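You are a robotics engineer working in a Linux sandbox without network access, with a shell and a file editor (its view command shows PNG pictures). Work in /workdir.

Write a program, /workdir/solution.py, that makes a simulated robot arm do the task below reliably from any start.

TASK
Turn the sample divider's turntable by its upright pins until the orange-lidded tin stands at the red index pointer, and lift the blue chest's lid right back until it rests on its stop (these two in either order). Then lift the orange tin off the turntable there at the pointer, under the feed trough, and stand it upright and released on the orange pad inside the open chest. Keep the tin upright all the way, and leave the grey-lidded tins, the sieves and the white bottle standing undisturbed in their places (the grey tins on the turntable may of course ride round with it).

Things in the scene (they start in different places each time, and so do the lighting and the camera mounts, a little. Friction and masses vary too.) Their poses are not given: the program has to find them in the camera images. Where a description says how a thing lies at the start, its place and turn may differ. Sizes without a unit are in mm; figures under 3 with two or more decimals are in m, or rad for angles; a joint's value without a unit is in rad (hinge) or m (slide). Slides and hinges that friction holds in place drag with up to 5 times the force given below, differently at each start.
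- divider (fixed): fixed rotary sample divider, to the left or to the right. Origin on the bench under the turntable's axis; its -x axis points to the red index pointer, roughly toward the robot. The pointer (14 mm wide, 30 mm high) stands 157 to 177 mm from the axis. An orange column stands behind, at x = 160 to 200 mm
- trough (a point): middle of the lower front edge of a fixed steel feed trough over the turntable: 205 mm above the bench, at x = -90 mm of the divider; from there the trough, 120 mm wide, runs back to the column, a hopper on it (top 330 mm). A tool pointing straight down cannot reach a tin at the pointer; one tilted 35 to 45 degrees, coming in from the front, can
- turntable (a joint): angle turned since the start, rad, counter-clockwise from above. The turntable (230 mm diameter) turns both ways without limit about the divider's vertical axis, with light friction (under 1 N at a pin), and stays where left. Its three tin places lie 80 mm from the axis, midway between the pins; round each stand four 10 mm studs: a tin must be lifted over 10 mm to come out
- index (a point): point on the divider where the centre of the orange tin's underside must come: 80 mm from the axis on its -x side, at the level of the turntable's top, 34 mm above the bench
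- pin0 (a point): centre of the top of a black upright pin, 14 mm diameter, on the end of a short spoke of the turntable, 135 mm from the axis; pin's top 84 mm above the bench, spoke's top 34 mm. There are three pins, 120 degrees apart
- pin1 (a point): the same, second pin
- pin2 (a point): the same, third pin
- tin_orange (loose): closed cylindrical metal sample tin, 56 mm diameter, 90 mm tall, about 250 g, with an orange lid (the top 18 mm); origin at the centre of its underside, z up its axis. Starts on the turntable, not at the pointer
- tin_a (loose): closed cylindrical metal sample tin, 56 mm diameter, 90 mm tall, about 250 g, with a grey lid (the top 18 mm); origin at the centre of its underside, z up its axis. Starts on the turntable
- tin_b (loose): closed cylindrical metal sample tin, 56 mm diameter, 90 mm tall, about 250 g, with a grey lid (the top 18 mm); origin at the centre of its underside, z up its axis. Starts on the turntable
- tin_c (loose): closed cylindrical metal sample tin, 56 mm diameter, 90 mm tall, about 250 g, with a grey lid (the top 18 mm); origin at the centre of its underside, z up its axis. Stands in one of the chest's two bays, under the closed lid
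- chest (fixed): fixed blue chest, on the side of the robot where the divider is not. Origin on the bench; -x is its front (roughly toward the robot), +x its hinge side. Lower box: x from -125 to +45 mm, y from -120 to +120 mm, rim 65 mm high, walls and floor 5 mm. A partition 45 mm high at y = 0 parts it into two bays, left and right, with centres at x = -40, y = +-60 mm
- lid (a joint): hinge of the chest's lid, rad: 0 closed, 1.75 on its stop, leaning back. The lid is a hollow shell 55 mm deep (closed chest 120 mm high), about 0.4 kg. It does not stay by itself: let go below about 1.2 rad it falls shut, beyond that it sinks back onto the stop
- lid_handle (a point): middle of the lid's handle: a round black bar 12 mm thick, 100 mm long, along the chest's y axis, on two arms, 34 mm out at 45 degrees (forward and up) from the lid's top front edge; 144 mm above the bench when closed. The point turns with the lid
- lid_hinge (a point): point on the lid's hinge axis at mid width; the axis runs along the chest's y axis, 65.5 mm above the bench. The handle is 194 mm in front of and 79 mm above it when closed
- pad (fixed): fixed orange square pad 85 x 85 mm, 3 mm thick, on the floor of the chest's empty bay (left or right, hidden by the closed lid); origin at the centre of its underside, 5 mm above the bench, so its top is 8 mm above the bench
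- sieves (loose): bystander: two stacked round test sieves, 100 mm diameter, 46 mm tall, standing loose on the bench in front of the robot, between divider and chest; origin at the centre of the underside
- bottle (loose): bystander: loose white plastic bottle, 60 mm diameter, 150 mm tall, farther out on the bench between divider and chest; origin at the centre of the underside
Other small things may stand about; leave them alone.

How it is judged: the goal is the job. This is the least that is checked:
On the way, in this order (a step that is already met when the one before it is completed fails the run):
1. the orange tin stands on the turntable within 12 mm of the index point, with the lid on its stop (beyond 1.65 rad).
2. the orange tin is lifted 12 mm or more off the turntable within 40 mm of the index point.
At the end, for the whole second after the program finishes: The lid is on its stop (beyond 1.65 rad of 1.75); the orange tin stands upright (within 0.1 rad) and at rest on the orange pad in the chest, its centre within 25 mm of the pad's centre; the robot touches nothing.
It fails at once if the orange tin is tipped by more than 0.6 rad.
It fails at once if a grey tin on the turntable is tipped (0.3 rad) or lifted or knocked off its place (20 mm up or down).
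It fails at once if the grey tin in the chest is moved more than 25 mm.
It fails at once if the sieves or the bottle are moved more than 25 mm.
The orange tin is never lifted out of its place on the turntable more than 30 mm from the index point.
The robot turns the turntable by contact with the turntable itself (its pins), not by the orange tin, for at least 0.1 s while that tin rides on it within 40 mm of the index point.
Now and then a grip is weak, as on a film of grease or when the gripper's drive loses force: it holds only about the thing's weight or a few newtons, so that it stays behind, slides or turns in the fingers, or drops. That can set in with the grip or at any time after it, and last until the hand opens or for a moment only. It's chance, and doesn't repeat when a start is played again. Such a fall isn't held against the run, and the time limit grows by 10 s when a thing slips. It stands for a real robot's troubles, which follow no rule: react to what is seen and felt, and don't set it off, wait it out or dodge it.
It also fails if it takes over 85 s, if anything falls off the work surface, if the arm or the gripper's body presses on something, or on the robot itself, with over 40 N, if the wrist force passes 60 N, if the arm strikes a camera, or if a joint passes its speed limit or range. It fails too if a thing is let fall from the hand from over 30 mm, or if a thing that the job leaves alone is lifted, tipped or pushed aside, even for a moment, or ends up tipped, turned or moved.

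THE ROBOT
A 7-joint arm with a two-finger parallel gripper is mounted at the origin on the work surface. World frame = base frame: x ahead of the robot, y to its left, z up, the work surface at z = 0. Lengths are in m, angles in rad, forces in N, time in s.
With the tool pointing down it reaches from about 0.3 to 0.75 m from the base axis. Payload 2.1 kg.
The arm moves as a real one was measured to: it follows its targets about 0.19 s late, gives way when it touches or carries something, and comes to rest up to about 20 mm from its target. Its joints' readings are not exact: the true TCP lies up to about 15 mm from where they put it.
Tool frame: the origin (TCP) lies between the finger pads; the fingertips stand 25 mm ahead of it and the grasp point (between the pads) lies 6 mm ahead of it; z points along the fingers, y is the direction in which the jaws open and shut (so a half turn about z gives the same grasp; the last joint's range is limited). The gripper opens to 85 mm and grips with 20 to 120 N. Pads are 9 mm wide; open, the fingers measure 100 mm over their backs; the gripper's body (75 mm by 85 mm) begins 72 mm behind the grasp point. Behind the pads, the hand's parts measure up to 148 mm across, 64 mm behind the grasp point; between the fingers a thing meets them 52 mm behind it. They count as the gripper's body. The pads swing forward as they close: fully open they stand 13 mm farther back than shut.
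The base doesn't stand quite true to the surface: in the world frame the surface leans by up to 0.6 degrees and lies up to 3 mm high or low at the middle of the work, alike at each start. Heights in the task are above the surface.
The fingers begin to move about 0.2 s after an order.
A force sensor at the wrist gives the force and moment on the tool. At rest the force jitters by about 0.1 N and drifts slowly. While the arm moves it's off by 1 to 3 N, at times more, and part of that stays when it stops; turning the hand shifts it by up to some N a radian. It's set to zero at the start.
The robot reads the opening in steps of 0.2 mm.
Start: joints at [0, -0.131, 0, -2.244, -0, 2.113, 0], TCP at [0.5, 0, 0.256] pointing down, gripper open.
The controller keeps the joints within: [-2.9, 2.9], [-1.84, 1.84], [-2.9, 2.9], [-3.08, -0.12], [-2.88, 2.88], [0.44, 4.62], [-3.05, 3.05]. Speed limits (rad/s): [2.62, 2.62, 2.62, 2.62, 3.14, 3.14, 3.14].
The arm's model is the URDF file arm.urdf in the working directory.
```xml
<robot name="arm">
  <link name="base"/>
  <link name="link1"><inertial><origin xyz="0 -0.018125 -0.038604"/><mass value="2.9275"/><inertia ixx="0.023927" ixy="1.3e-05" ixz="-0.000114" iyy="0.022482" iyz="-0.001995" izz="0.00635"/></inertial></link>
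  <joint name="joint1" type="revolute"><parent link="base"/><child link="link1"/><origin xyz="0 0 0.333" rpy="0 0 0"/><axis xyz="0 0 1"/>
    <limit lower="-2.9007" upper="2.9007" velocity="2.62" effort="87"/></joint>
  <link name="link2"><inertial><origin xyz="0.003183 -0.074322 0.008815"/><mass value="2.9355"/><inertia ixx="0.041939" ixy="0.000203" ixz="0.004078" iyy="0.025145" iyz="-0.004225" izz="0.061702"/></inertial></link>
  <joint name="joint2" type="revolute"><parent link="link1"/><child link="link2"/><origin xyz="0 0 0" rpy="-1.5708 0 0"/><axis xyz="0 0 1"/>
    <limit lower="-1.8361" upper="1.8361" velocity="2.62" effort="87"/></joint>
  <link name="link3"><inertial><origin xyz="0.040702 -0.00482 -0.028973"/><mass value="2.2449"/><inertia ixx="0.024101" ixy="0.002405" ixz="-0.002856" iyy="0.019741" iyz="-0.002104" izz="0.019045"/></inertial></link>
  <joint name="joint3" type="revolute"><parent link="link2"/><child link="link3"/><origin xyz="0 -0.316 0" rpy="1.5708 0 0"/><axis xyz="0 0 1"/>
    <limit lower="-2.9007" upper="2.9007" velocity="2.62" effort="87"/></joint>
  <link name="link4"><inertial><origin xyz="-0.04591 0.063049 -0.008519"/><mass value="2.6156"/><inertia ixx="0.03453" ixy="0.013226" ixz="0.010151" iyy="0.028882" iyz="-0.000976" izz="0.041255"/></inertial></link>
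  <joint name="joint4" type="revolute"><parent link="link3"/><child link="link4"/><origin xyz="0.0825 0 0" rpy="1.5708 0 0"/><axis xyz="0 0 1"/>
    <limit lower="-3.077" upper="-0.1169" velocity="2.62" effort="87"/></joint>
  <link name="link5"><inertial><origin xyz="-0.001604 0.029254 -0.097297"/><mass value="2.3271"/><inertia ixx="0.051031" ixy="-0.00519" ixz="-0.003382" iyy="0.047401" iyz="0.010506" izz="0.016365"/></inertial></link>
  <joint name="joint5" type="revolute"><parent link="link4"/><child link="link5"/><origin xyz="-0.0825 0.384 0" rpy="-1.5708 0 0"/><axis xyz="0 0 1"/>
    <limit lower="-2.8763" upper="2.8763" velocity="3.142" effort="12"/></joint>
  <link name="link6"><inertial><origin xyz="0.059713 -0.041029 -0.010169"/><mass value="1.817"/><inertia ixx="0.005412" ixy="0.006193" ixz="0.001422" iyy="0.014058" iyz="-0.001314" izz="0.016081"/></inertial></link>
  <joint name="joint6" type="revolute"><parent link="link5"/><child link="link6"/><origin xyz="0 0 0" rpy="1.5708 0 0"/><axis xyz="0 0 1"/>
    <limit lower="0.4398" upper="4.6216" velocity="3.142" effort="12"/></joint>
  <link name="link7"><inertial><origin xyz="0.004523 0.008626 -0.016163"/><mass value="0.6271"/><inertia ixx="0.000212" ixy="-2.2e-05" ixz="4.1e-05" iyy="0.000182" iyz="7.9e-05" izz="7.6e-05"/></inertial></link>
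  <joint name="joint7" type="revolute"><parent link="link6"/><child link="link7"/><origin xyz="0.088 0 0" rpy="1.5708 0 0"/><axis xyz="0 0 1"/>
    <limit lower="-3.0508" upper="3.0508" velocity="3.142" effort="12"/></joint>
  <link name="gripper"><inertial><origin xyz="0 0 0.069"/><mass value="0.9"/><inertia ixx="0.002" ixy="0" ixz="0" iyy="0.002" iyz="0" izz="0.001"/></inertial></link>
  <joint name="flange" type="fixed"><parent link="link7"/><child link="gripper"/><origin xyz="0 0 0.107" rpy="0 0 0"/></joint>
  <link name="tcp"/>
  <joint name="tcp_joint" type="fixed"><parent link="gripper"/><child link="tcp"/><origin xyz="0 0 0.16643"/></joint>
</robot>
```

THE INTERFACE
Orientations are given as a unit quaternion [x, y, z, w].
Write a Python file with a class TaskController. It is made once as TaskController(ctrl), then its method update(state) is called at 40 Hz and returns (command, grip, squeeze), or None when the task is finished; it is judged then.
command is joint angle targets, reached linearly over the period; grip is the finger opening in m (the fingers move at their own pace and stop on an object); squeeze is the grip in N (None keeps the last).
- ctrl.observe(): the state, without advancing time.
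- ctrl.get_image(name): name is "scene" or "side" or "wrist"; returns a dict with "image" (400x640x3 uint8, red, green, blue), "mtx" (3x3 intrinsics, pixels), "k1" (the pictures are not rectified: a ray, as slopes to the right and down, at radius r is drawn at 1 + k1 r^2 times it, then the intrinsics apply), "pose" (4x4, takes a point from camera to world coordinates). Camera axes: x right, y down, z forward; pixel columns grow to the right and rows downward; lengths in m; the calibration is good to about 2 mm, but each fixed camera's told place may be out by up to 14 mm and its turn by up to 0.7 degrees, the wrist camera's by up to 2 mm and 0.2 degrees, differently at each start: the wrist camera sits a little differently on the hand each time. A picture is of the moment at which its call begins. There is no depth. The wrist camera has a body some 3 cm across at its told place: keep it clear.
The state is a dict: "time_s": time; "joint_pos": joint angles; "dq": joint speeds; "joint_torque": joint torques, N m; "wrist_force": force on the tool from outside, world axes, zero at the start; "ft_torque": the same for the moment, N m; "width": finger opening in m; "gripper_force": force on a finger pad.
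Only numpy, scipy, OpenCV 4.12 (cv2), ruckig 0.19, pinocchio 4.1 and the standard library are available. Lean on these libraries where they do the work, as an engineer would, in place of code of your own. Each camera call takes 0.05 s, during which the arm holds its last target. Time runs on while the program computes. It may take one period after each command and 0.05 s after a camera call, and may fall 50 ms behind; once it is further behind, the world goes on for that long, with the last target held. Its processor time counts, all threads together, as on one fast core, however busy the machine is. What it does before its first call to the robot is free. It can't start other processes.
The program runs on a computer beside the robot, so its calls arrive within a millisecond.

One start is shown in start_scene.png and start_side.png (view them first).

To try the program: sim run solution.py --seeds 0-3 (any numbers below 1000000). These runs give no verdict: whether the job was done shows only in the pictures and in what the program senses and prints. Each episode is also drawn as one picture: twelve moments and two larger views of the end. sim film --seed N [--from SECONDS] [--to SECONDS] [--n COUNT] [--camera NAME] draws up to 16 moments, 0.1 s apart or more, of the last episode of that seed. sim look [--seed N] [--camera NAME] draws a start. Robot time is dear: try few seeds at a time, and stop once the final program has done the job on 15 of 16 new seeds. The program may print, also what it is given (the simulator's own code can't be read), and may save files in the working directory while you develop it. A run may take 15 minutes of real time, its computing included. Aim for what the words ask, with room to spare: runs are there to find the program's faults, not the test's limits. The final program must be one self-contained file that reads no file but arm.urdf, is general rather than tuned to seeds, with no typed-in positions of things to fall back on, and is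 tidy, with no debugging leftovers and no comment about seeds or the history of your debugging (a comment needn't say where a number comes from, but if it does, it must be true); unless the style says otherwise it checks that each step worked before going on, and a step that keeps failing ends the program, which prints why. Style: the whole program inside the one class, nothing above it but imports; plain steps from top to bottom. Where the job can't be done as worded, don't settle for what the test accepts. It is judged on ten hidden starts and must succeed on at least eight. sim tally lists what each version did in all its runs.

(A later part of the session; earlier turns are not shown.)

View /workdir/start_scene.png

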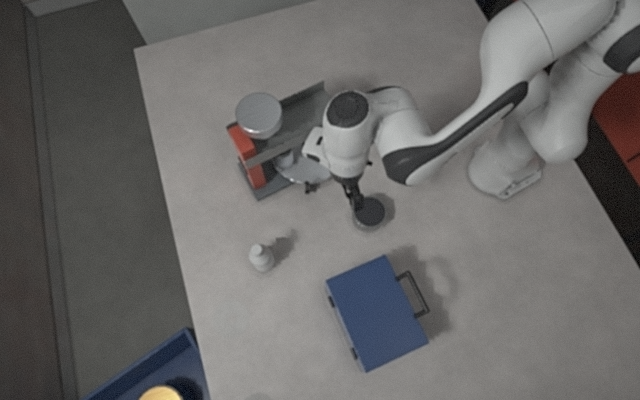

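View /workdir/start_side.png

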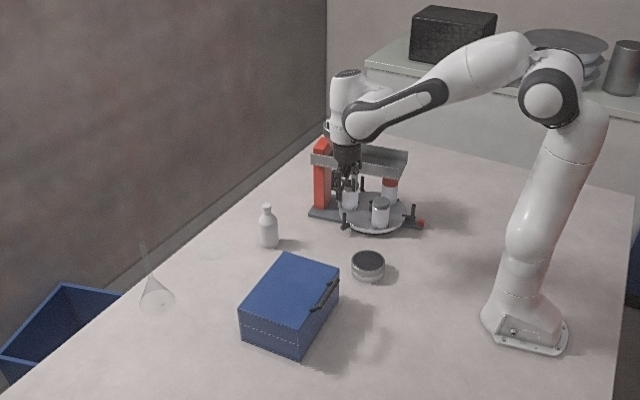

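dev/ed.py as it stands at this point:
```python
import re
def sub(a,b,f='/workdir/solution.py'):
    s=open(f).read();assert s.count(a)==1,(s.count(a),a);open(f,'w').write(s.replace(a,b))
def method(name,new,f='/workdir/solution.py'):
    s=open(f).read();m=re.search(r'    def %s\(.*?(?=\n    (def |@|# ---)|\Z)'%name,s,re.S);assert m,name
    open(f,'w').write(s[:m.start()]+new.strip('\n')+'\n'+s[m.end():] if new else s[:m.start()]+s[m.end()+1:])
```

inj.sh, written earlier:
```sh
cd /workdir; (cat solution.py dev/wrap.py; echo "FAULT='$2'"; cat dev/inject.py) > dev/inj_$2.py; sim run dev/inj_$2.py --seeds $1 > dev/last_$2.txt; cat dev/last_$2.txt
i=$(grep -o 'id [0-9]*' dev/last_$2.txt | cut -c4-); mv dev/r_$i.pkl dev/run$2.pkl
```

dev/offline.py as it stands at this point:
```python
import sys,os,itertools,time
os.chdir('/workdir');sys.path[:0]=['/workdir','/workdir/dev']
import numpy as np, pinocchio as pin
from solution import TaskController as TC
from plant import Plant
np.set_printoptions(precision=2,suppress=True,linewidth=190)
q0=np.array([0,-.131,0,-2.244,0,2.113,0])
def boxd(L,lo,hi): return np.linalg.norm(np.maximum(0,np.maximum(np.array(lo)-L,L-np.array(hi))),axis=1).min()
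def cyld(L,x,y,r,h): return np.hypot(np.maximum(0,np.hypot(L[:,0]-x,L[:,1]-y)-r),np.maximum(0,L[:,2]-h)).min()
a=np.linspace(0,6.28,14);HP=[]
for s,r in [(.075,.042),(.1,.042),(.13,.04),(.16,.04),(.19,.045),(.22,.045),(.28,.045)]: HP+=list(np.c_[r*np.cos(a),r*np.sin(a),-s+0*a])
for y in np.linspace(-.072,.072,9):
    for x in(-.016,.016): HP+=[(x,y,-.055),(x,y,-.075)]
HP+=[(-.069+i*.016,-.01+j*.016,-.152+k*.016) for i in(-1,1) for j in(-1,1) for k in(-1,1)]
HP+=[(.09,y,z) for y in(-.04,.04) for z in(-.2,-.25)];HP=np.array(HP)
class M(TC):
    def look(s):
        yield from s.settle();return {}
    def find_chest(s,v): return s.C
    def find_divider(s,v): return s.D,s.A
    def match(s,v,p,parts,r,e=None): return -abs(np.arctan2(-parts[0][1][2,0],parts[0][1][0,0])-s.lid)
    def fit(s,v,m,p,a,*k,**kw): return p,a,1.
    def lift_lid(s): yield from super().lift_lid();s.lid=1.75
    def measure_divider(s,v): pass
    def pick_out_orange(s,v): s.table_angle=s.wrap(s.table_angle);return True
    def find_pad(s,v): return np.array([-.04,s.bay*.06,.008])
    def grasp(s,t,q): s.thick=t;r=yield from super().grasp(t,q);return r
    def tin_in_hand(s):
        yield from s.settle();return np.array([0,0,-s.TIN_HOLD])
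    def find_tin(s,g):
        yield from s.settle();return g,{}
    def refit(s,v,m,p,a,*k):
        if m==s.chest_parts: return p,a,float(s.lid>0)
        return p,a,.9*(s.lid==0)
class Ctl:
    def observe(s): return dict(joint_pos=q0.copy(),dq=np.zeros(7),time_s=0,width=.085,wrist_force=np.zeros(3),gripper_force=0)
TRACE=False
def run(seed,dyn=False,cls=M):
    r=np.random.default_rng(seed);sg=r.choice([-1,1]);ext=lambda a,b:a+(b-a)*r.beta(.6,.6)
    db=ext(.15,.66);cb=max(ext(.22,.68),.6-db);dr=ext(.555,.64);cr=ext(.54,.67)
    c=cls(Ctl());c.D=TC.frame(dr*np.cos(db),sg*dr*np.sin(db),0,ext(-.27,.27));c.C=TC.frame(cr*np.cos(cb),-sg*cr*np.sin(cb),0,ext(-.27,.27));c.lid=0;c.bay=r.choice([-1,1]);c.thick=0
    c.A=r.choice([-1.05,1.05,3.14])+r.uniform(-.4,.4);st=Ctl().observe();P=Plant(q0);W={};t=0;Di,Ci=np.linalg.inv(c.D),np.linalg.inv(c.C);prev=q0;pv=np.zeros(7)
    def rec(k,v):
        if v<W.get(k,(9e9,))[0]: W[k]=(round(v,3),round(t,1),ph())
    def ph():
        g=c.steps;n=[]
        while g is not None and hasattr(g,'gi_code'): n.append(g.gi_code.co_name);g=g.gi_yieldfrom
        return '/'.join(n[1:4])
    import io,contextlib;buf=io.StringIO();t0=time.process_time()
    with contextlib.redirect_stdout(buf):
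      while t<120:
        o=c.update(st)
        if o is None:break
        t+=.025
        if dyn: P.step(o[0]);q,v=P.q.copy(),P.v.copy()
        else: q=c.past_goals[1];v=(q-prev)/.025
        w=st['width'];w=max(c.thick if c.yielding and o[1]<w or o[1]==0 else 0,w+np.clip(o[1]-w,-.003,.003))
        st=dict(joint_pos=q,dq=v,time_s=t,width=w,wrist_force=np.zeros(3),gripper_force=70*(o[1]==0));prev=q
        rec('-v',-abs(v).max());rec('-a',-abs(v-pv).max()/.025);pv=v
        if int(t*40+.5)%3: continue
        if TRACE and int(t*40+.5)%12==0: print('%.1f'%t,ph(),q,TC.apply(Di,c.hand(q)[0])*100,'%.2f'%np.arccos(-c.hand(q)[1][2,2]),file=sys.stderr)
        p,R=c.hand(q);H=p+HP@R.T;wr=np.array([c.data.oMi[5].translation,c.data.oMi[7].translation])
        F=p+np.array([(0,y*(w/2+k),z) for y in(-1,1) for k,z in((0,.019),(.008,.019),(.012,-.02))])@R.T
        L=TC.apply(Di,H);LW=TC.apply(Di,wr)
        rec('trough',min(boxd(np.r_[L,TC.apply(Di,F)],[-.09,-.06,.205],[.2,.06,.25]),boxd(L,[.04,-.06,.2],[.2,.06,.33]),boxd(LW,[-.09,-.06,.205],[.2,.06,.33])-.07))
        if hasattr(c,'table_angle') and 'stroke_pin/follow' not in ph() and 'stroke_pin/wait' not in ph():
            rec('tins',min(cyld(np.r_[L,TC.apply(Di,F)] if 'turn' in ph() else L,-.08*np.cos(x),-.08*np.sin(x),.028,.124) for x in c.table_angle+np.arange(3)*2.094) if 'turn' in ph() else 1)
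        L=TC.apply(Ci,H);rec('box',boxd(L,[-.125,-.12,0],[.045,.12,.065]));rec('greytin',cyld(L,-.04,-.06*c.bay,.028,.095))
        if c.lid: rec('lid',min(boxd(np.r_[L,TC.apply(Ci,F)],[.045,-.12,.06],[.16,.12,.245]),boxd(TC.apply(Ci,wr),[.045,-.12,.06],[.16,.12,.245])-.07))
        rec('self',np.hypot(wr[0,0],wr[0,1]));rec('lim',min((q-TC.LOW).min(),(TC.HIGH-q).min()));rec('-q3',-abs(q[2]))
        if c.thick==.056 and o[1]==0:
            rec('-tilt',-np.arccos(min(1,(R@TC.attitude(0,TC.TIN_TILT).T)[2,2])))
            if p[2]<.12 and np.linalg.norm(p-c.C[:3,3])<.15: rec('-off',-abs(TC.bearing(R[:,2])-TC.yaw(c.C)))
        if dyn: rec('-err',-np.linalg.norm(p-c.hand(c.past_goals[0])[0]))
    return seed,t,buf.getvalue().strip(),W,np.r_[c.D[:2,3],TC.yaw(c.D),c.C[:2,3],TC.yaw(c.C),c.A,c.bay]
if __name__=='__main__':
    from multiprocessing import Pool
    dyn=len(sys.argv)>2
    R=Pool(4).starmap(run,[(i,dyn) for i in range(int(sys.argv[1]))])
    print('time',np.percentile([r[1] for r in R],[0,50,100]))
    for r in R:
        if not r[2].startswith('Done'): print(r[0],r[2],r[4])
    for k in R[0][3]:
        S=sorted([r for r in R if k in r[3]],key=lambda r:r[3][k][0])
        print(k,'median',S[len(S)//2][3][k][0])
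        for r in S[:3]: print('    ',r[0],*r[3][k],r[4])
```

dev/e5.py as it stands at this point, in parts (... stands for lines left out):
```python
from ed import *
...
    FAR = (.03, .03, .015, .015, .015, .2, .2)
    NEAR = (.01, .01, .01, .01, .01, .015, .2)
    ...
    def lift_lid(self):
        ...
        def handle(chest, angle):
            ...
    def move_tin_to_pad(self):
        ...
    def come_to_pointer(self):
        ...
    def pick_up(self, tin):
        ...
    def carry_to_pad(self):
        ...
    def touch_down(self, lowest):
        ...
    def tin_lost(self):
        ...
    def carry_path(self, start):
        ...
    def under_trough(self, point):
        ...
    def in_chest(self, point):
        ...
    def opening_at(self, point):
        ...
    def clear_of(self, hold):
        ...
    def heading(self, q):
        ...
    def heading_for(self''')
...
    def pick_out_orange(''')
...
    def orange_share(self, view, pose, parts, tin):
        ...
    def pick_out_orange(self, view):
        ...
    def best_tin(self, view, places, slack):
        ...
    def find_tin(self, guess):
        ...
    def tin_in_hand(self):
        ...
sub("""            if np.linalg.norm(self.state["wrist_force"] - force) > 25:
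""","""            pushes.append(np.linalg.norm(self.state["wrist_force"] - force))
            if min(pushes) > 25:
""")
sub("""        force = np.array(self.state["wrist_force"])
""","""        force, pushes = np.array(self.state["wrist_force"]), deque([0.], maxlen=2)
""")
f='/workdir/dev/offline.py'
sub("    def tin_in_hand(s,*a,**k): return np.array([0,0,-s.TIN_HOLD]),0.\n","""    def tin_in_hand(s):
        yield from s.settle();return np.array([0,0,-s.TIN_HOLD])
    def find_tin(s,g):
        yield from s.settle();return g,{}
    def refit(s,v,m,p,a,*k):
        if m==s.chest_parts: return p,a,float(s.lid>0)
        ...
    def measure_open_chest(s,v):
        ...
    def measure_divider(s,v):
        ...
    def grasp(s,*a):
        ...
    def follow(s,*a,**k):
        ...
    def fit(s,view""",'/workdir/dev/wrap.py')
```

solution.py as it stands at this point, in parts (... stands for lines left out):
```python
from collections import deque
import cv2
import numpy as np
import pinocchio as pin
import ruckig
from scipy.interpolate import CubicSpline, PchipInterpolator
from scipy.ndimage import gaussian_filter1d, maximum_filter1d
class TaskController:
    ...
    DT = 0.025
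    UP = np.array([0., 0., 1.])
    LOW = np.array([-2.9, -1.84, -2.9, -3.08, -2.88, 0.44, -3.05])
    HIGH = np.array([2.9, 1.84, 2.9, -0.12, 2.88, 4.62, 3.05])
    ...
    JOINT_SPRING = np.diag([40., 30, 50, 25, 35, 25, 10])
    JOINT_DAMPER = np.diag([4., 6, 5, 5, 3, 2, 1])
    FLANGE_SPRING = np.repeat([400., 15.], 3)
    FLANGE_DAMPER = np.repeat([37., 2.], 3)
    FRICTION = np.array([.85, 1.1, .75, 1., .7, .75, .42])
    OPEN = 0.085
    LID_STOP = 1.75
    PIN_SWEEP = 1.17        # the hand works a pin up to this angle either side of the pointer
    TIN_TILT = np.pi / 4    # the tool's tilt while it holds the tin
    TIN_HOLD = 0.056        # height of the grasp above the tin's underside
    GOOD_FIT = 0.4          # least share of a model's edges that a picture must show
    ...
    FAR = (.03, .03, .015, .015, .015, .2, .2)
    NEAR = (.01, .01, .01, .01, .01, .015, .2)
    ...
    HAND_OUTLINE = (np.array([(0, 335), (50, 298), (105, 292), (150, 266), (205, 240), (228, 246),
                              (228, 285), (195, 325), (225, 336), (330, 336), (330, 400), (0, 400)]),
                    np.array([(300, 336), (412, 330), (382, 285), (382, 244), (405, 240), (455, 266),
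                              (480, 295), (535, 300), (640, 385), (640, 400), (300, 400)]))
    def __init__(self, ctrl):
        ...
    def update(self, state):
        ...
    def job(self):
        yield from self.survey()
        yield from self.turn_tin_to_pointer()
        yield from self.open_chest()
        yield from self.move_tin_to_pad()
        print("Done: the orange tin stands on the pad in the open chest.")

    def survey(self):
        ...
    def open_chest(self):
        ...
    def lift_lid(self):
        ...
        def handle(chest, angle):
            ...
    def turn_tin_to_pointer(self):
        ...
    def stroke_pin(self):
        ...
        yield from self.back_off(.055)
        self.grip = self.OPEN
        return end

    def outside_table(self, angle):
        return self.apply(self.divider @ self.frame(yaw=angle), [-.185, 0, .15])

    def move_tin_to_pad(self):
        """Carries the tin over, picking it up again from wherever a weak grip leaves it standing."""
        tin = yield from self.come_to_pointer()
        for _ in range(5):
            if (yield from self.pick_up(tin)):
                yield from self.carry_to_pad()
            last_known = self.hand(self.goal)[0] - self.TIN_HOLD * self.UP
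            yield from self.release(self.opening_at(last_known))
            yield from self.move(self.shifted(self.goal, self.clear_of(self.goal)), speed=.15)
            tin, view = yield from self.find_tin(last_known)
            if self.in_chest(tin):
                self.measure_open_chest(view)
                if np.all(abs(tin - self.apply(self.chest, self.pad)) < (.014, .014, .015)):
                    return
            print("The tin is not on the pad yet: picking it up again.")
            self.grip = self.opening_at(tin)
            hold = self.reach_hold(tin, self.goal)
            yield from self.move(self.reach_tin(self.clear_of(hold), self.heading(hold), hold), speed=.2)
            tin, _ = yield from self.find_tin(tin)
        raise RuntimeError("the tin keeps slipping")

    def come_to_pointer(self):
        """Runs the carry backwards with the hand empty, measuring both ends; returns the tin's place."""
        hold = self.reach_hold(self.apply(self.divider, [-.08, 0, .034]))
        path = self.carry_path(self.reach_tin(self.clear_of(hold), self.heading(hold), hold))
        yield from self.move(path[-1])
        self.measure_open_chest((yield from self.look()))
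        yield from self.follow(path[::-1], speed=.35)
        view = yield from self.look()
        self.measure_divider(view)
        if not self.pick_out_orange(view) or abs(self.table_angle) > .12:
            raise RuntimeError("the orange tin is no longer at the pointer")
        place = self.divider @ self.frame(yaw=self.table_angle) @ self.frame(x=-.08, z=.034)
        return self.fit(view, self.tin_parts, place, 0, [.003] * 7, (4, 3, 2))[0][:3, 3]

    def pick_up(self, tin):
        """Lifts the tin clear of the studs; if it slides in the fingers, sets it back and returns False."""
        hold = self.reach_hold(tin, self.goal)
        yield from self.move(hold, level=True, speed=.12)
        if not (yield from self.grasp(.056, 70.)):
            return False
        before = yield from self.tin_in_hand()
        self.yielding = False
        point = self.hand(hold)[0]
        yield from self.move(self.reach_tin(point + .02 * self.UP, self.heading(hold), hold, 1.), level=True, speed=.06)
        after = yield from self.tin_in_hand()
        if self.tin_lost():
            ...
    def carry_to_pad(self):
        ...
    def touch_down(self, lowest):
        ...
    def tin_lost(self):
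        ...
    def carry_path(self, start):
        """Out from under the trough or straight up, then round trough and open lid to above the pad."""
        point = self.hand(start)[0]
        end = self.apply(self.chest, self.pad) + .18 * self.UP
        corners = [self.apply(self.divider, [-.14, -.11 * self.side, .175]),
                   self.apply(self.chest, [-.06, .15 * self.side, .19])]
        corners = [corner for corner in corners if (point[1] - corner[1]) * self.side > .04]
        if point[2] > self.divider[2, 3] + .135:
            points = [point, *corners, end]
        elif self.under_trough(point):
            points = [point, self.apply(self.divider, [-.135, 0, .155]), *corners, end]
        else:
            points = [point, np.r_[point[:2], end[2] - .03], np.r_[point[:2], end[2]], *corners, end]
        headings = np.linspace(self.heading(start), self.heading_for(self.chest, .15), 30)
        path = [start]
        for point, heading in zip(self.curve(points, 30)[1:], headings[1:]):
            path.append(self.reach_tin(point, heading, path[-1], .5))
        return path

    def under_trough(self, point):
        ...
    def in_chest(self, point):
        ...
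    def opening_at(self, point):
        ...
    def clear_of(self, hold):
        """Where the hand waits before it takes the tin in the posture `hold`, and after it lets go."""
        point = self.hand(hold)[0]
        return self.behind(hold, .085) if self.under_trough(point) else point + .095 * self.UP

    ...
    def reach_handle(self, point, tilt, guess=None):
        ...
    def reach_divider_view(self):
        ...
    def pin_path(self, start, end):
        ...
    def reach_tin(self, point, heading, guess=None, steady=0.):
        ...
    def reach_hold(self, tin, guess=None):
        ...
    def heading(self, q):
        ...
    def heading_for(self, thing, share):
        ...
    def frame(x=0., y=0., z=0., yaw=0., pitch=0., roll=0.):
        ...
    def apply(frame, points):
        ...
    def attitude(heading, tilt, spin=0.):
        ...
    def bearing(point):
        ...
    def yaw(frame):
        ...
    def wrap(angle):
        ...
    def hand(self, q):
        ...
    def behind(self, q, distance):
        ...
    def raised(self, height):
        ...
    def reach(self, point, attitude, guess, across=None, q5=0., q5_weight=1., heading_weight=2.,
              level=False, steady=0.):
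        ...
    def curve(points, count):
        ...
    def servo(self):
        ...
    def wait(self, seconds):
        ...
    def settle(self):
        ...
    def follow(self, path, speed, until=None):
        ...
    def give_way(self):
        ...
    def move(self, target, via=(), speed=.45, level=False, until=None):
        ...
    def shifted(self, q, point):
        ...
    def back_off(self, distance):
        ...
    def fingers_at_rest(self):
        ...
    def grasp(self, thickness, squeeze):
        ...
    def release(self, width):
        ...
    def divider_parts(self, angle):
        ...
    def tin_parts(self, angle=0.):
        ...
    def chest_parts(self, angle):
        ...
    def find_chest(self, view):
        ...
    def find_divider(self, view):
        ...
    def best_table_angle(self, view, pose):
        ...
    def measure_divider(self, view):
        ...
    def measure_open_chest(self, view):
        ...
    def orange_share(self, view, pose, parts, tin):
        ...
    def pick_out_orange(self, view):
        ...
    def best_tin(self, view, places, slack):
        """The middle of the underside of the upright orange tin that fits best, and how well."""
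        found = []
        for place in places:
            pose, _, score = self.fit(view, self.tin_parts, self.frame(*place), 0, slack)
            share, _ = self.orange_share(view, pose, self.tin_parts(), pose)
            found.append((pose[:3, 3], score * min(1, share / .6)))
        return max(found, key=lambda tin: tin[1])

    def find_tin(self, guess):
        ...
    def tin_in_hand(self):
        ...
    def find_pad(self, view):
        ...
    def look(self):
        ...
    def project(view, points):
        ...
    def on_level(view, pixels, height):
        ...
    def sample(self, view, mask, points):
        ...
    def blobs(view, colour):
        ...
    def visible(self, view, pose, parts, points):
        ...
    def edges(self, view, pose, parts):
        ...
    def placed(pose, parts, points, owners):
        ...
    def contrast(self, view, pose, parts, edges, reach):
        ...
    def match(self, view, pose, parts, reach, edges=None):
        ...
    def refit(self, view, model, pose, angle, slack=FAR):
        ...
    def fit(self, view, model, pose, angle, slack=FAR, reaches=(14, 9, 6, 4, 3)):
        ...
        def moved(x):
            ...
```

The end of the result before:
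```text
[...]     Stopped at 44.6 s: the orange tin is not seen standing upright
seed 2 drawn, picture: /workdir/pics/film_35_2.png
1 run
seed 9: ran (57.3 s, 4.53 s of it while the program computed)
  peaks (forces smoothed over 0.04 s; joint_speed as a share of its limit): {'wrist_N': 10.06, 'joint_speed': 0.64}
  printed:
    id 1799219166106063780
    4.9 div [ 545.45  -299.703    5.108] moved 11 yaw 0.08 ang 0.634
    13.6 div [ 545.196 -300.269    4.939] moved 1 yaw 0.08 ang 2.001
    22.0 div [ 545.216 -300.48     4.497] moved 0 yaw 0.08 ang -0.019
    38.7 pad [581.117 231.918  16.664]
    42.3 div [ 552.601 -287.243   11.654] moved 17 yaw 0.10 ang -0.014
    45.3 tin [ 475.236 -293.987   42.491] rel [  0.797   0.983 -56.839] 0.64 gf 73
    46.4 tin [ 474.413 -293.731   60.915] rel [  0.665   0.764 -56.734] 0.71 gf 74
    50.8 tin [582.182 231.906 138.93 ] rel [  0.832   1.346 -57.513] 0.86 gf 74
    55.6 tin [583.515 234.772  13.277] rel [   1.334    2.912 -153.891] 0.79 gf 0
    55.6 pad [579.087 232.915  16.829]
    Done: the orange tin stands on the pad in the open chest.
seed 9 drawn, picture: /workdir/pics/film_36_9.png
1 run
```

```bash
cd /workdir; sim film --seed 2 --from 41.5 --to 44.6 --n 12 --camera side; python3 - <<'E'
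import pickle,cv2
V,L=pickle.load(open('dev/rundrop70.pkl','rb'));cv2.imwrite('dev/m.png',V[-1]['image'][...,::-1])
E
```

View /workdir/pics/film_35_2.png

```text
picture: /workdir/pics/part_0_2.png
```

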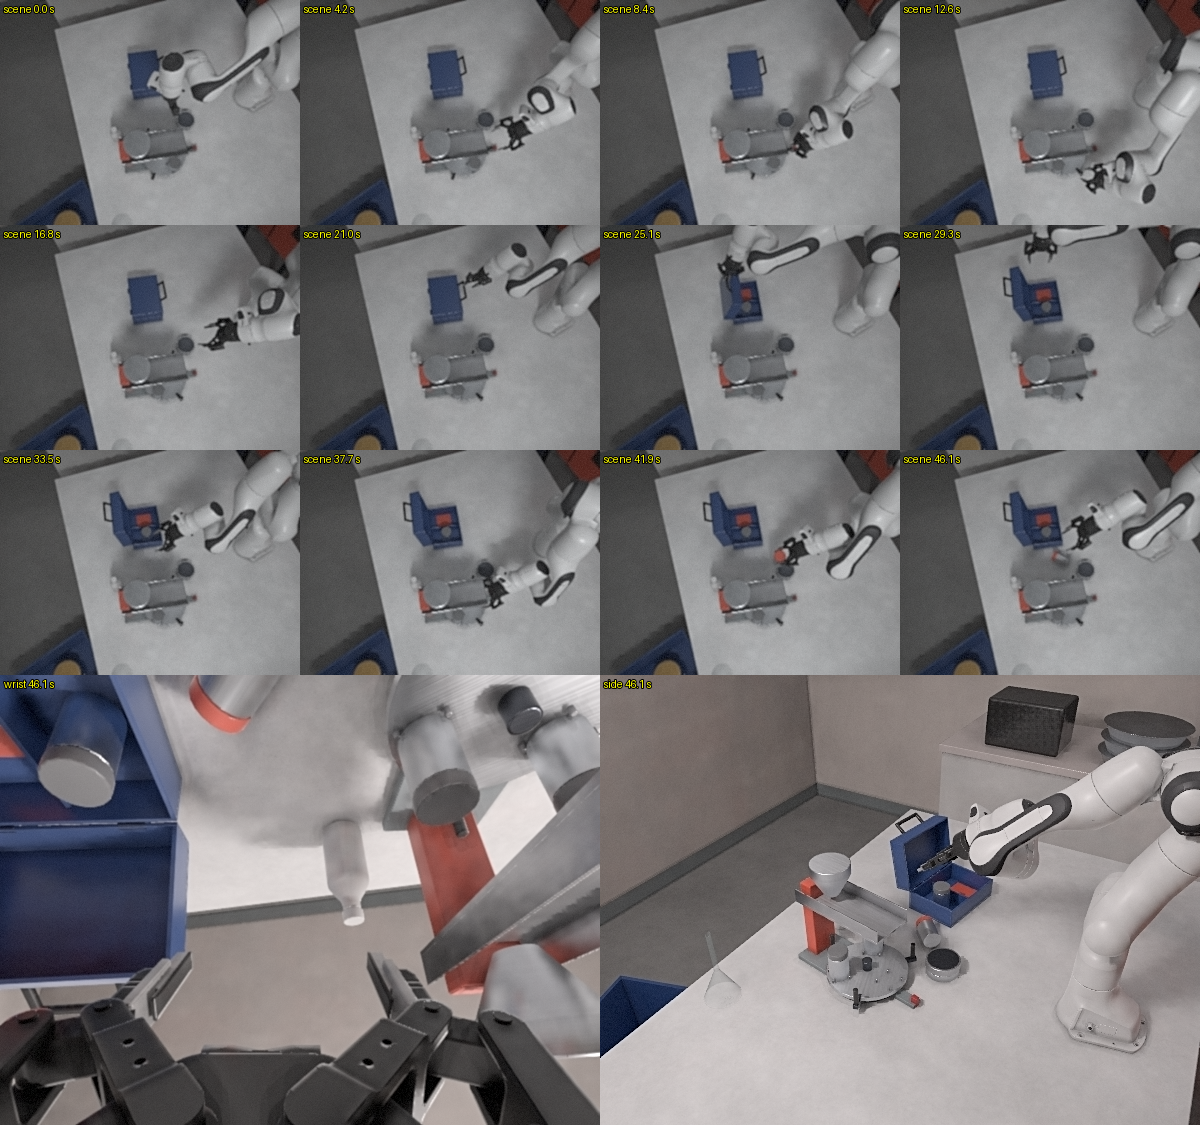

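```bash
cd /workdir; cat > dev/e9.py <<'E'
from ed import *
method('move_tin_to_pad','''
    def move_tin_to_pad(self):
        """Carries the tin over, picking it up again from wherever a weak grip leaves it standing."""
        tin = yield from self.come_to_pointer()
        for _ in range(4):
            if (yield from self.pick_up(tin)):
                yield from self.carry_to_pad()
            posture = self.goal
            below_hand = self.hand(posture)[0] - self.TIN_HOLD * self.UP
            yield from self.release(self.opening_at(below_hand))
            yield from self.move(self.shifted(self.goal, self.clear_of(self.goal)), speed=.15)
            view = yield from self.look()
            tin = self.find_tin(view, below_hand)
            if tin is not None and self.in_chest(tin):
                self.measure_open_chest(view)
                if np.all(abs(tin - self.apply(self.chest, self.pad)) < .015):
                    return
            print("The tin is not on the pad yet: picking it up again.")
            if tin is None:
                tin = yield from self.search_from_above(below_hand)
            tin = yield from self.come_to_tin(tin, posture)
        raise RuntimeError("the tin keeps slipping")

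    def search_from_above(self, guess):
        above = np.r_[guess[:2], .33]
        upright = np.array([self.bearing(above), 0, 0, -2.2, 0, 2.3, 0])
        yield from self.move(self.reach(above, self.attitude(self.bearing(above), .05), upright))
        tin = self.find_tin((yield from self.look()), guess)
        if tin is None:
            raise RuntimeError("the orange tin has dropped and is not seen standing upright")
        return tin

    def come_to_tin(self, tin, posture):
        """Lines the hand up with a tin that stayed behind or dropped; returns its place as seen from there."""
        self.grip = self.opening_at(tin)
        hold = self.reach_hold(tin, posture)
        yield from self.move(self.reach_tin(self.clear_of(hold), self.heading(hold), hold), speed=.25)
        tin = self.find_tin((yield from self.look()), tin)
        if tin is None:
            raise RuntimeError("the orange tin is not seen standing upright")
        return tin
''')
method('find_tin','''
    def find_tin(self, view, guess):
        """Tries the guess, and each orange patch near it as a lid; None if no upright tin is there."""
        places = [guess, self.refit(view, self.tin_parts, self.frame(*guess), 0, self.NEAR)[0][:3, 3]]
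        for blob in self.blobs(view, "red"):
            if len(blob) > 400:
                places += [self.on_level(view, blob, z + .085).mean(0) - .085 * self.UP for z in (0, .015, .034, .046)]
        places = [place for place in places if np.linalg.norm(place[:2] - guess[:2]) < .3]
        tin, score = self.best_tin(view, places, (.02, .02, .01, .02, .02, 1, 1))
        return tin if score > self.GOOD_FIT + .15 else None
''')
sub("""            share, _ = self.orange_share(view, pose, self.tin_parts(), pose)
            found.append((pose[:3, 3], score * min(1, share / .6)))""","""            share, count = self.orange_share(view, pose, self.tin_parts(), pose)
            found.append((pose[:3, 3], score * min(1, share / .6) * min(1, count / 10)))""")
sub("return self.behind(hold, .085) if self.under_trough(point) else point + .095 * self.UP","""if self.under_trough(point):
            return self.behind(hold, .085)
        return point + np.clip(.2 - point[2], 0, .095) * self.UP""")
sub("""    def find_tin(s,g):
        yield from s.settle();return g,{}""","    def find_tin(s,v,g): return g",'/workdir/dev/offline.py')
E
cd dev; python3 e9.py; cd ..; bash dev/inj.sh 9 drop62 & bash dev/inj.sh 13 drop50 & bash dev/inj.sh 3 lid; wait
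```

```text
seed 9: ran (45.89 s, 3.69 s of it while the program computed)
  peaks (forces smoothed over 0.04 s; joint_speed as a share of its limit): {'wrist_N': 9.52, 'joint_speed': 0.64}
  printed:
    id 1799219304642052078
    4.7 div [ 545.097 -299.713    5.347] moved 11 yaw 0.08 ang 0.635
    14.2 div [ 545.296 -300.323    4.824] moved 1 yaw 0.08 ang -0.017
    30.9 pad [581.127 231.92   16.65 ]
    34.5 div [ 552.571 -287.163   11.667] moved 17 yaw 0.09 ang -0.010
    37.6 tin [ 475.331 -294.339   42.598] rel [  0.831   0.832 -56.783] 0.65 gf 73
    38.8 tin [ 473.391 -293.934   61.811] rel [ -0.42    0.73  -55.854] 0.73 gf 73
    INJECT drop62 40.3417 [ 0.4   -0.181  0.187]
    41.0 LOST 0.042946000000000005
    42.4 tin [493.142 -75.351 136.866] rel [  3.712  15.878 -64.496] 0.17 gf 0
    The tin is not on the pad yet: picking it up again.
    44.4 tin [555.034 147.208  33.793] rel [  53.06   229.629 -295.273] 0.51 gf 0
    Stopped at 44.4 s: the orange tin has dropped and is not seen standing upright
seed 9 drawn, picture: /workdir/pics/film_38_9.png
1 run
seed 13: ran (51.76 s, 4.13 s of it while the program computed)
  peaks (forces smoothed over 0.04 s; joint_speed as a share of its limit): {'wrist_N': 10.95, 'joint_speed': 0.64}
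  printed:
    id 1799219304639505285
    5.6 div [ 518.629 -278.657    5.55 ] moved 10 yaw -0.12 ang -1.394
    16.1 div [ 517.718 -278.855    4.865] moved 1 yaw -0.12 ang -0.001
    34.3 pad [616.569 246.235  16.513]
    38.6 div [ 526.931 -266.652   11.858] moved 17 yaw -0.11 ang -0.002
    41.7 tin [ 452.217 -258.476   42.563] rel [  2.845   0.632 -56.616] 0.74 gf 73
    42.8 tin [ 451.354 -257.93    60.805] rel [  2.49    0.569 -57.061] 0.80 gf 73
    INJECT drop50 44.1667 [ 0.391 -0.243  0.17 ]
    44.8 LOST 0.042946000000000005
    46.7 tin [ 632.452 -275.917   17.315] rel [ 229.306 -152.141 -183.727] 0.37 gf 0
    The tin is not on the pad yet: picking it up again.
    50.3 tin [ 409.917 -115.674  132.671] rel [   1.125   -5.    -197.695] 0.00 gf 0
    Stopped at 50.3 s: the orange tin has dropped and is not seen standing upright
seed 13 drawn, picture: /workdir/pics/film_37_13.png
1 run
seed 3: ran (51.87 s, 4.29 s of it while the program computed)
  peaks (forces smoothed over 0.04 s; joint_speed as a share of its limit): {'wrist_N': 13.12, 'joint_speed': 0.64}
  printed:
    id 1799219304644246510
    5.4 div [ 525.73  -259.852    5.121] moved 11 yaw 0.01 ang -1.107
    15.2 div [ 525.182 -261.111    4.738] moved 1 yaw -0.00 ang 0.008
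    INJECT lid 24.3667 [0.477 0.198 0.19 ]
    32.6 pad [577.221 240.162  16.209]
    36.6 div [ 534.271 -248.8     12.176] moved 17 yaw 0.01 ang 0.008
    39.6 tin [ 456.6   -251.843   42.13 ] rel [  0.699  -0.17  -56.948] 0.81 gf 74
    40.8 tin [ 455.706 -251.84    60.664] rel [  0.505  -0.251 -57.345] 0.81 gf 74
    45.2 tin [578.51  239.194 137.894] rel [  0.4    -0.187 -57.424] 0.85 gf 74
    49.9 tin [579.948 242.844  14.026] rel [   2.29     1.809 -153.842] 0.82 gf 0
    49.9 pad [577.243 243.478  17.598]
    Done: the orange tin stands on the pad in the open chest.
seed 3 drawn, picture: /workdir/pics/film_39_3.png
1 run
mv: target 'dev/runlid.pkl': No such file or directory
```

```bash
cd /workdir; python3 - <<'E'
import pickle,cv2,numpy as np
o=[]
for n,f in (('drop62','film_38_9'),('drop50','film_37_13')):
    V,L=pickle.load(open(f'dev/run{n}.pkl','rb'));o.append(np.hstack([V[-2]['image'][...,::-1],V[-1]['image'][...,::-1],cv2.resize(cv2.imread(f'pics/{f}.png')[675:,600:],(533,400))]))
cv2.imwrite('dev/m.png',np.vstack(o))
E
sim film --seed 9 --from 40.4 --to 41.5 --n 12 --camera side
```

View /workdir/dev/m.png

```text
picture: /workdir/pics/part_1_9.png
```

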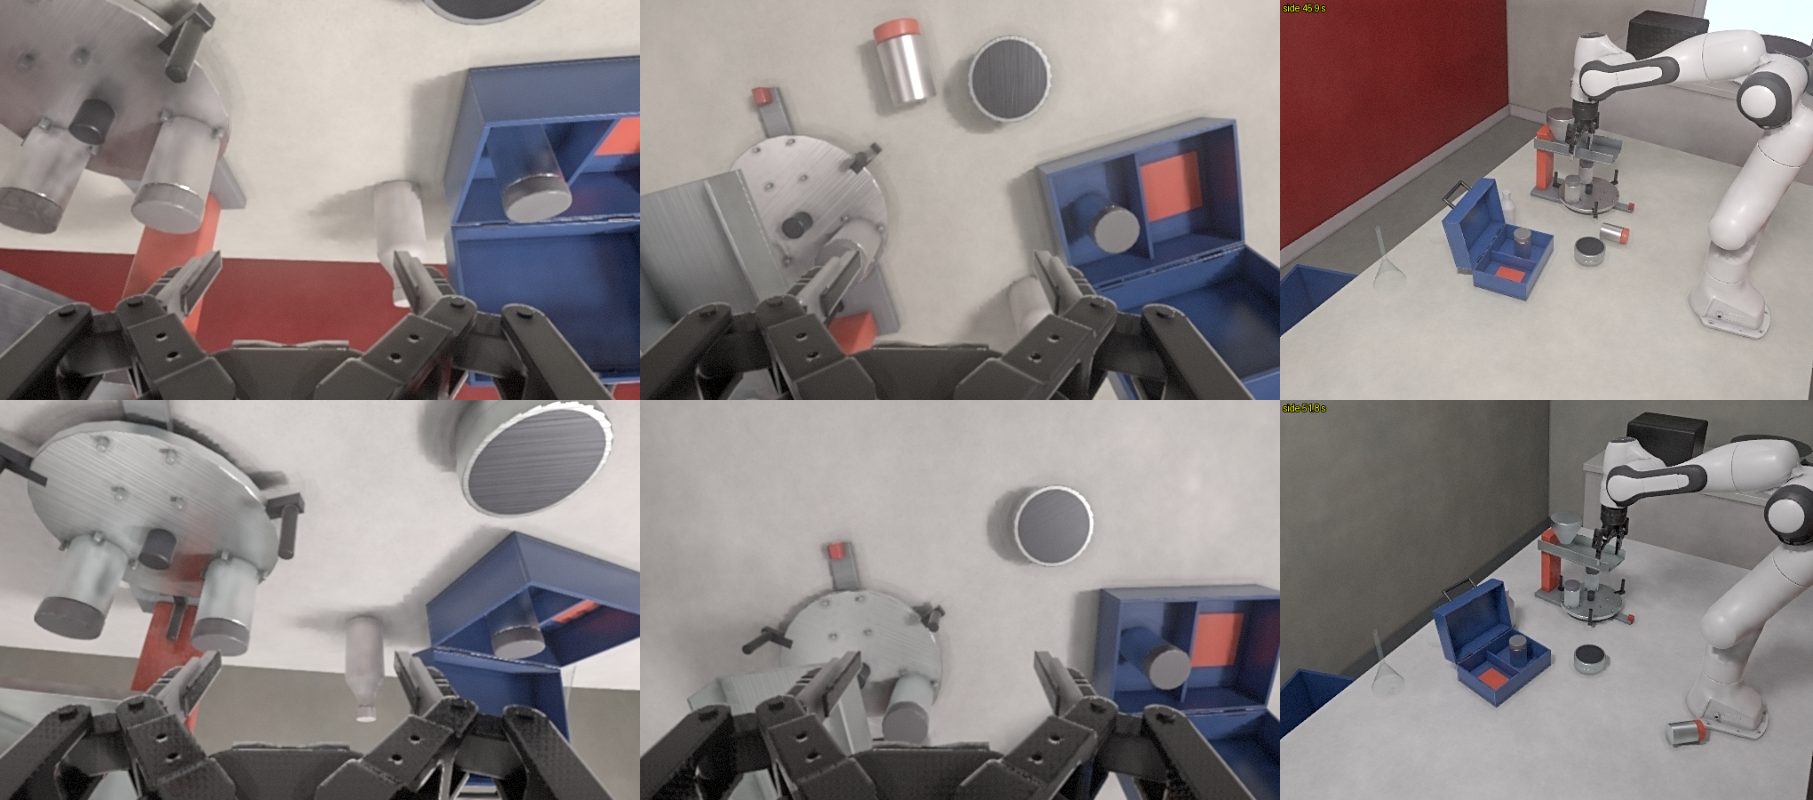

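```bash
cd /workdir; cat > dev/weak.py <<'E'
import pickle,glob,itertools,numpy as np,re,sys
n={};
for f in sorted(glob.glob('dev/run[0-9]*.pkl'),key=lambda f:int(f[7:-4])):
    if int(f[7:-4])<int(sys.argv[1]): continue
    V,L=pickle.load(open(f,'rb'))
    for k,g in itertools.groupby(L,lambda l:l['grip']==0):
        if not k: continue
        g=list(g)[16:];kind='pin' if 'pin' in g[0]['ph'] else 'lid' if 'lid' in g[0]['ph'] else 'tin';n[kind]=n.get(kind,0)+1
        gf=np.array([l['gripper_force'] for l in g]);w=np.array([l['width'] for l in g]);nom=dict(pin=20,lid=30,tin=70)[kind]
        if (gf<.6*nom).sum()>1 or np.ptp(w)>.0015: print(f,kind,'t0 %.1f dur %.1f'%(g[0]['time_s'],len(g)/40),'gf',gf[::6].round().astype(int),'w',w.min().round(4),w.max().round(4))
print(n)
E
python3 dev/weak.py 0; cat dev/last_lid.txt | head -3; python3 - <<'E'
import pickle,numpy as np
V,L=pickle.load(open('/workdir/dev/run12.pkl','rb'))
for l in L:
    if 39.3<l['time_s']<44.5 and round(l['time_s']*40)%5==0: print('%.2f'%l['time_s'],l['ph'][16:50],l['wrist_force'].round(1),round(l['gripper_force'],1),round(l['width'],4))
E
```

```text
dev/run0.pkl pin t0 7.7 dur 2.8 gf [ 0 23 23 22 22 22 23 23 23 23 24 24 24 24 24 23 24 24 24] w 0.0131 0.0216
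dev/run0.pkl lid t0 20.5 dur 3.7 gf [ 0 33 33 33 33 33 32 32 32 32 32 32 33 33 33 32 32 33 33 33 34 34 34 34
 34] w 0.01 0.0166
dev/run0.pkl tin t0 36.3 dur 9.6 gf [ 0 74 74 74 74 74 74 74 74 74 74 74 74 74 74 74 74 74 74 74 74 74 74 74
 74 74 74 74 74 74 74 74 74 74 74 74 74 74 74 74 74 74 74 74 74 74 74 74
 74 74 74 74 74 74 74 74 74 74 74 74 74 74 74 74] w 0.0536 0.0567
dev/run1.pkl pin t0 7.8 dur 2.1 gf [ 0 22 22 22 22 23 23 23 23 23 23 23 23 23] w 0.0129 0.0216
dev/run1.pkl pin t0 16.5 dur 2.0 gf [ 1 23 23 23 23 23 23 23 23 23 23 23 23 23] w 0.0131 0.0216
dev/run1.pkl lid t0 28.7 dur 3.7 gf [ 7 34 34 34 33 33 32 33 32 31 31 30 30 30 29 29 29 29 29 29 29 29 30 30
 30] w 0.01 0.0168
dev/run1.pkl tin t0 44.2 dur 9.0 gf [ 3 75 75 76 75 75 75 75 75 75 75 75 82 81 81 81 81 81 82 82 82 82 82 82
 82 82 82 82 82 82 82 82 82 82 82 82 82 82 82 82 82 82 82 82 82 82 82 82
 82 82 82 82 82 82 82 82 82 82 82 82] w 0.0532 0.0567
dev/run12.pkl tin t0 40.0 dur 3.0 gf [61  7  7  7  7  7  7  7  7  7  7  7  7  7  7  7  7  7  7  7] w 0.0538 0.0556
{'pin': 22, 'lid': 15, 'tin': 16}
seed 3: ran (51.87 s, 4.29 s of it while the program computed)
  peaks (forces smoothed over 0.04 s; joint_speed as a share of its limit): {'wrist_N': 13.12, 'joint_speed': 0.64}
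  printed:
39.38 pick_up/grasp/grasp [-0.1  0.   0.1] 0.0 0.085
39.50 pick_up/grasp/grasp [0.1 0.1 0.1] 0.0 0.0767
39.62 pick_up/grasp/grasp [ 0.  -0.1  0.1] 0.0 0.068
39.75 pick_up/grasp/grasp/fingers_at_res [-0.1  0.   0.1] 0.0 0.0593
39.88 pick_up/grasp/grasp/fingers_at_res [-0.1 -0.   0.2] 73.5 0.0534
40.00 pick_up/grasp/grasp/fingers_at_res [-0.2  0.3  0.4] 73.4 0.0534
40.12 pick_up/tin_in_hand/look/look/sett [ 0.1 -0.1 -0.7] 9.1 0.0556
40.38 pick_up/move/follow/follow [ 0.1 -0.2 -0.6] 7.2 0.0556
40.50 pick_up/move/follow/follow [-0.1 -0.  -1. ] 7.2 0.0556
40.62 pick_up/move/follow/follow [-0.4  0.1 -0.8] 7.2 0.0556
40.75 pick_up/move/follow/follow [-0.3  0.4 -1.5] 7.2 0.0556
40.88 pick_up/move/follow/follow [ 0.2  0.1 -1.3] 7.2 0.0556
41.00 pick_up/move/follow/follow [ 0.   0.4 -0.6] 7.2 0.0556
41.12 pick_up/move/follow/follow [-0.1  0.1 -0.5] 7.3 0.0556
41.25 pick_up/tin_in_hand/look/look/sett [-0.2  0.1 -0.3] 7.1 0.0556
41.38 pick_up/touch_down/settle/wait [-0.   0.2 -0.4] 7.1 0.0556
41.50 pick_up/touch_down/settle/wait [ 0.1  0.  -0.4] 7.1 0.0556
41.62 pick_up/touch_down/move/follow/fol [-0.1  0.1 -0.4] 7.1 0.0556
41.75 pick_up/touch_down/move/follow/fol [-0.1  0.1 -0.4] 7.1 0.0556
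41.88 pick_up/touch_down/move/follow/fol [-0.2 -0.  -0. ] 7.1 0.0556
42.00 pick_up/touch_down/move/follow/fol [-0.2 -0.4  0.9] 7.2 0.0556
42.12 pick_up/touch_down/move/follow/fol [-0.3 -0.1  0.3] 7.0 0.0556
42.25 pick_up/touch_down/move/follow/fol [-0.6 -0.6  0.7] 6.8 0.0556
42.38 pick_up/touch_down/move/follow/fol [-0.6 -0.3  1.3] 6.8 0.0556
42.50 pick_up/touch_down/move/follow/fol [-0.5 -0.6  0.7] 7.1 0.0556
42.62 pick_up/touch_down/move/follow/fol [-0.4 -0.5  0.5] 6.9 0.0556
42.75 pick_up/touch_down/move/follow/fol [-0.5 -0.7  0.6] 6.9 0.0556
42.88 pick_up/touch_down/move/follow/fol [ 0.  -0.5  0.4] 7.0 0.0556
43.00 pick_up/touch_down/move/follow/fol [ 0.1 -0.5  0.3] 7.0 0.0556
43.12 release/fingers_at_rest/wait [-0.  -0.3  0.4] 7.2 0.0556
43.25 release/fingers_at_rest/wait [-0.1 -0.4  0.4] 7.2 0.0556
43.38 release/fingers_at_rest/wait [-0.1 -0.2  0. ] 0.0 0.0652
43.50 release/fingers_at_rest [-0.1 -0.1 -0. ] 0.0 0.0837
43.62 move/follow/follow [ 0.1 -0.  -0. ] 0.0 0.085
43.75 move/follow/follow [ 0.   0.1 -0. ] 0.0 0.085
43.88 move/follow/follow [ 0.4 -0.4 -0.7] 0.0 0.085
44.00 move/follow/follow [ 0.1 -0.1 -0.3] 0.0 0.085
44.12 move/follow/follow [ 0.1  0.  -1. ] 0.0 0.085
44.25 move/follow/follow [ 0.3 -0.4  0.2] 0.0 0.085
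44.38 move/follow/follow [ 0.2 -0.9 -0.8] 0.0 0.085
```

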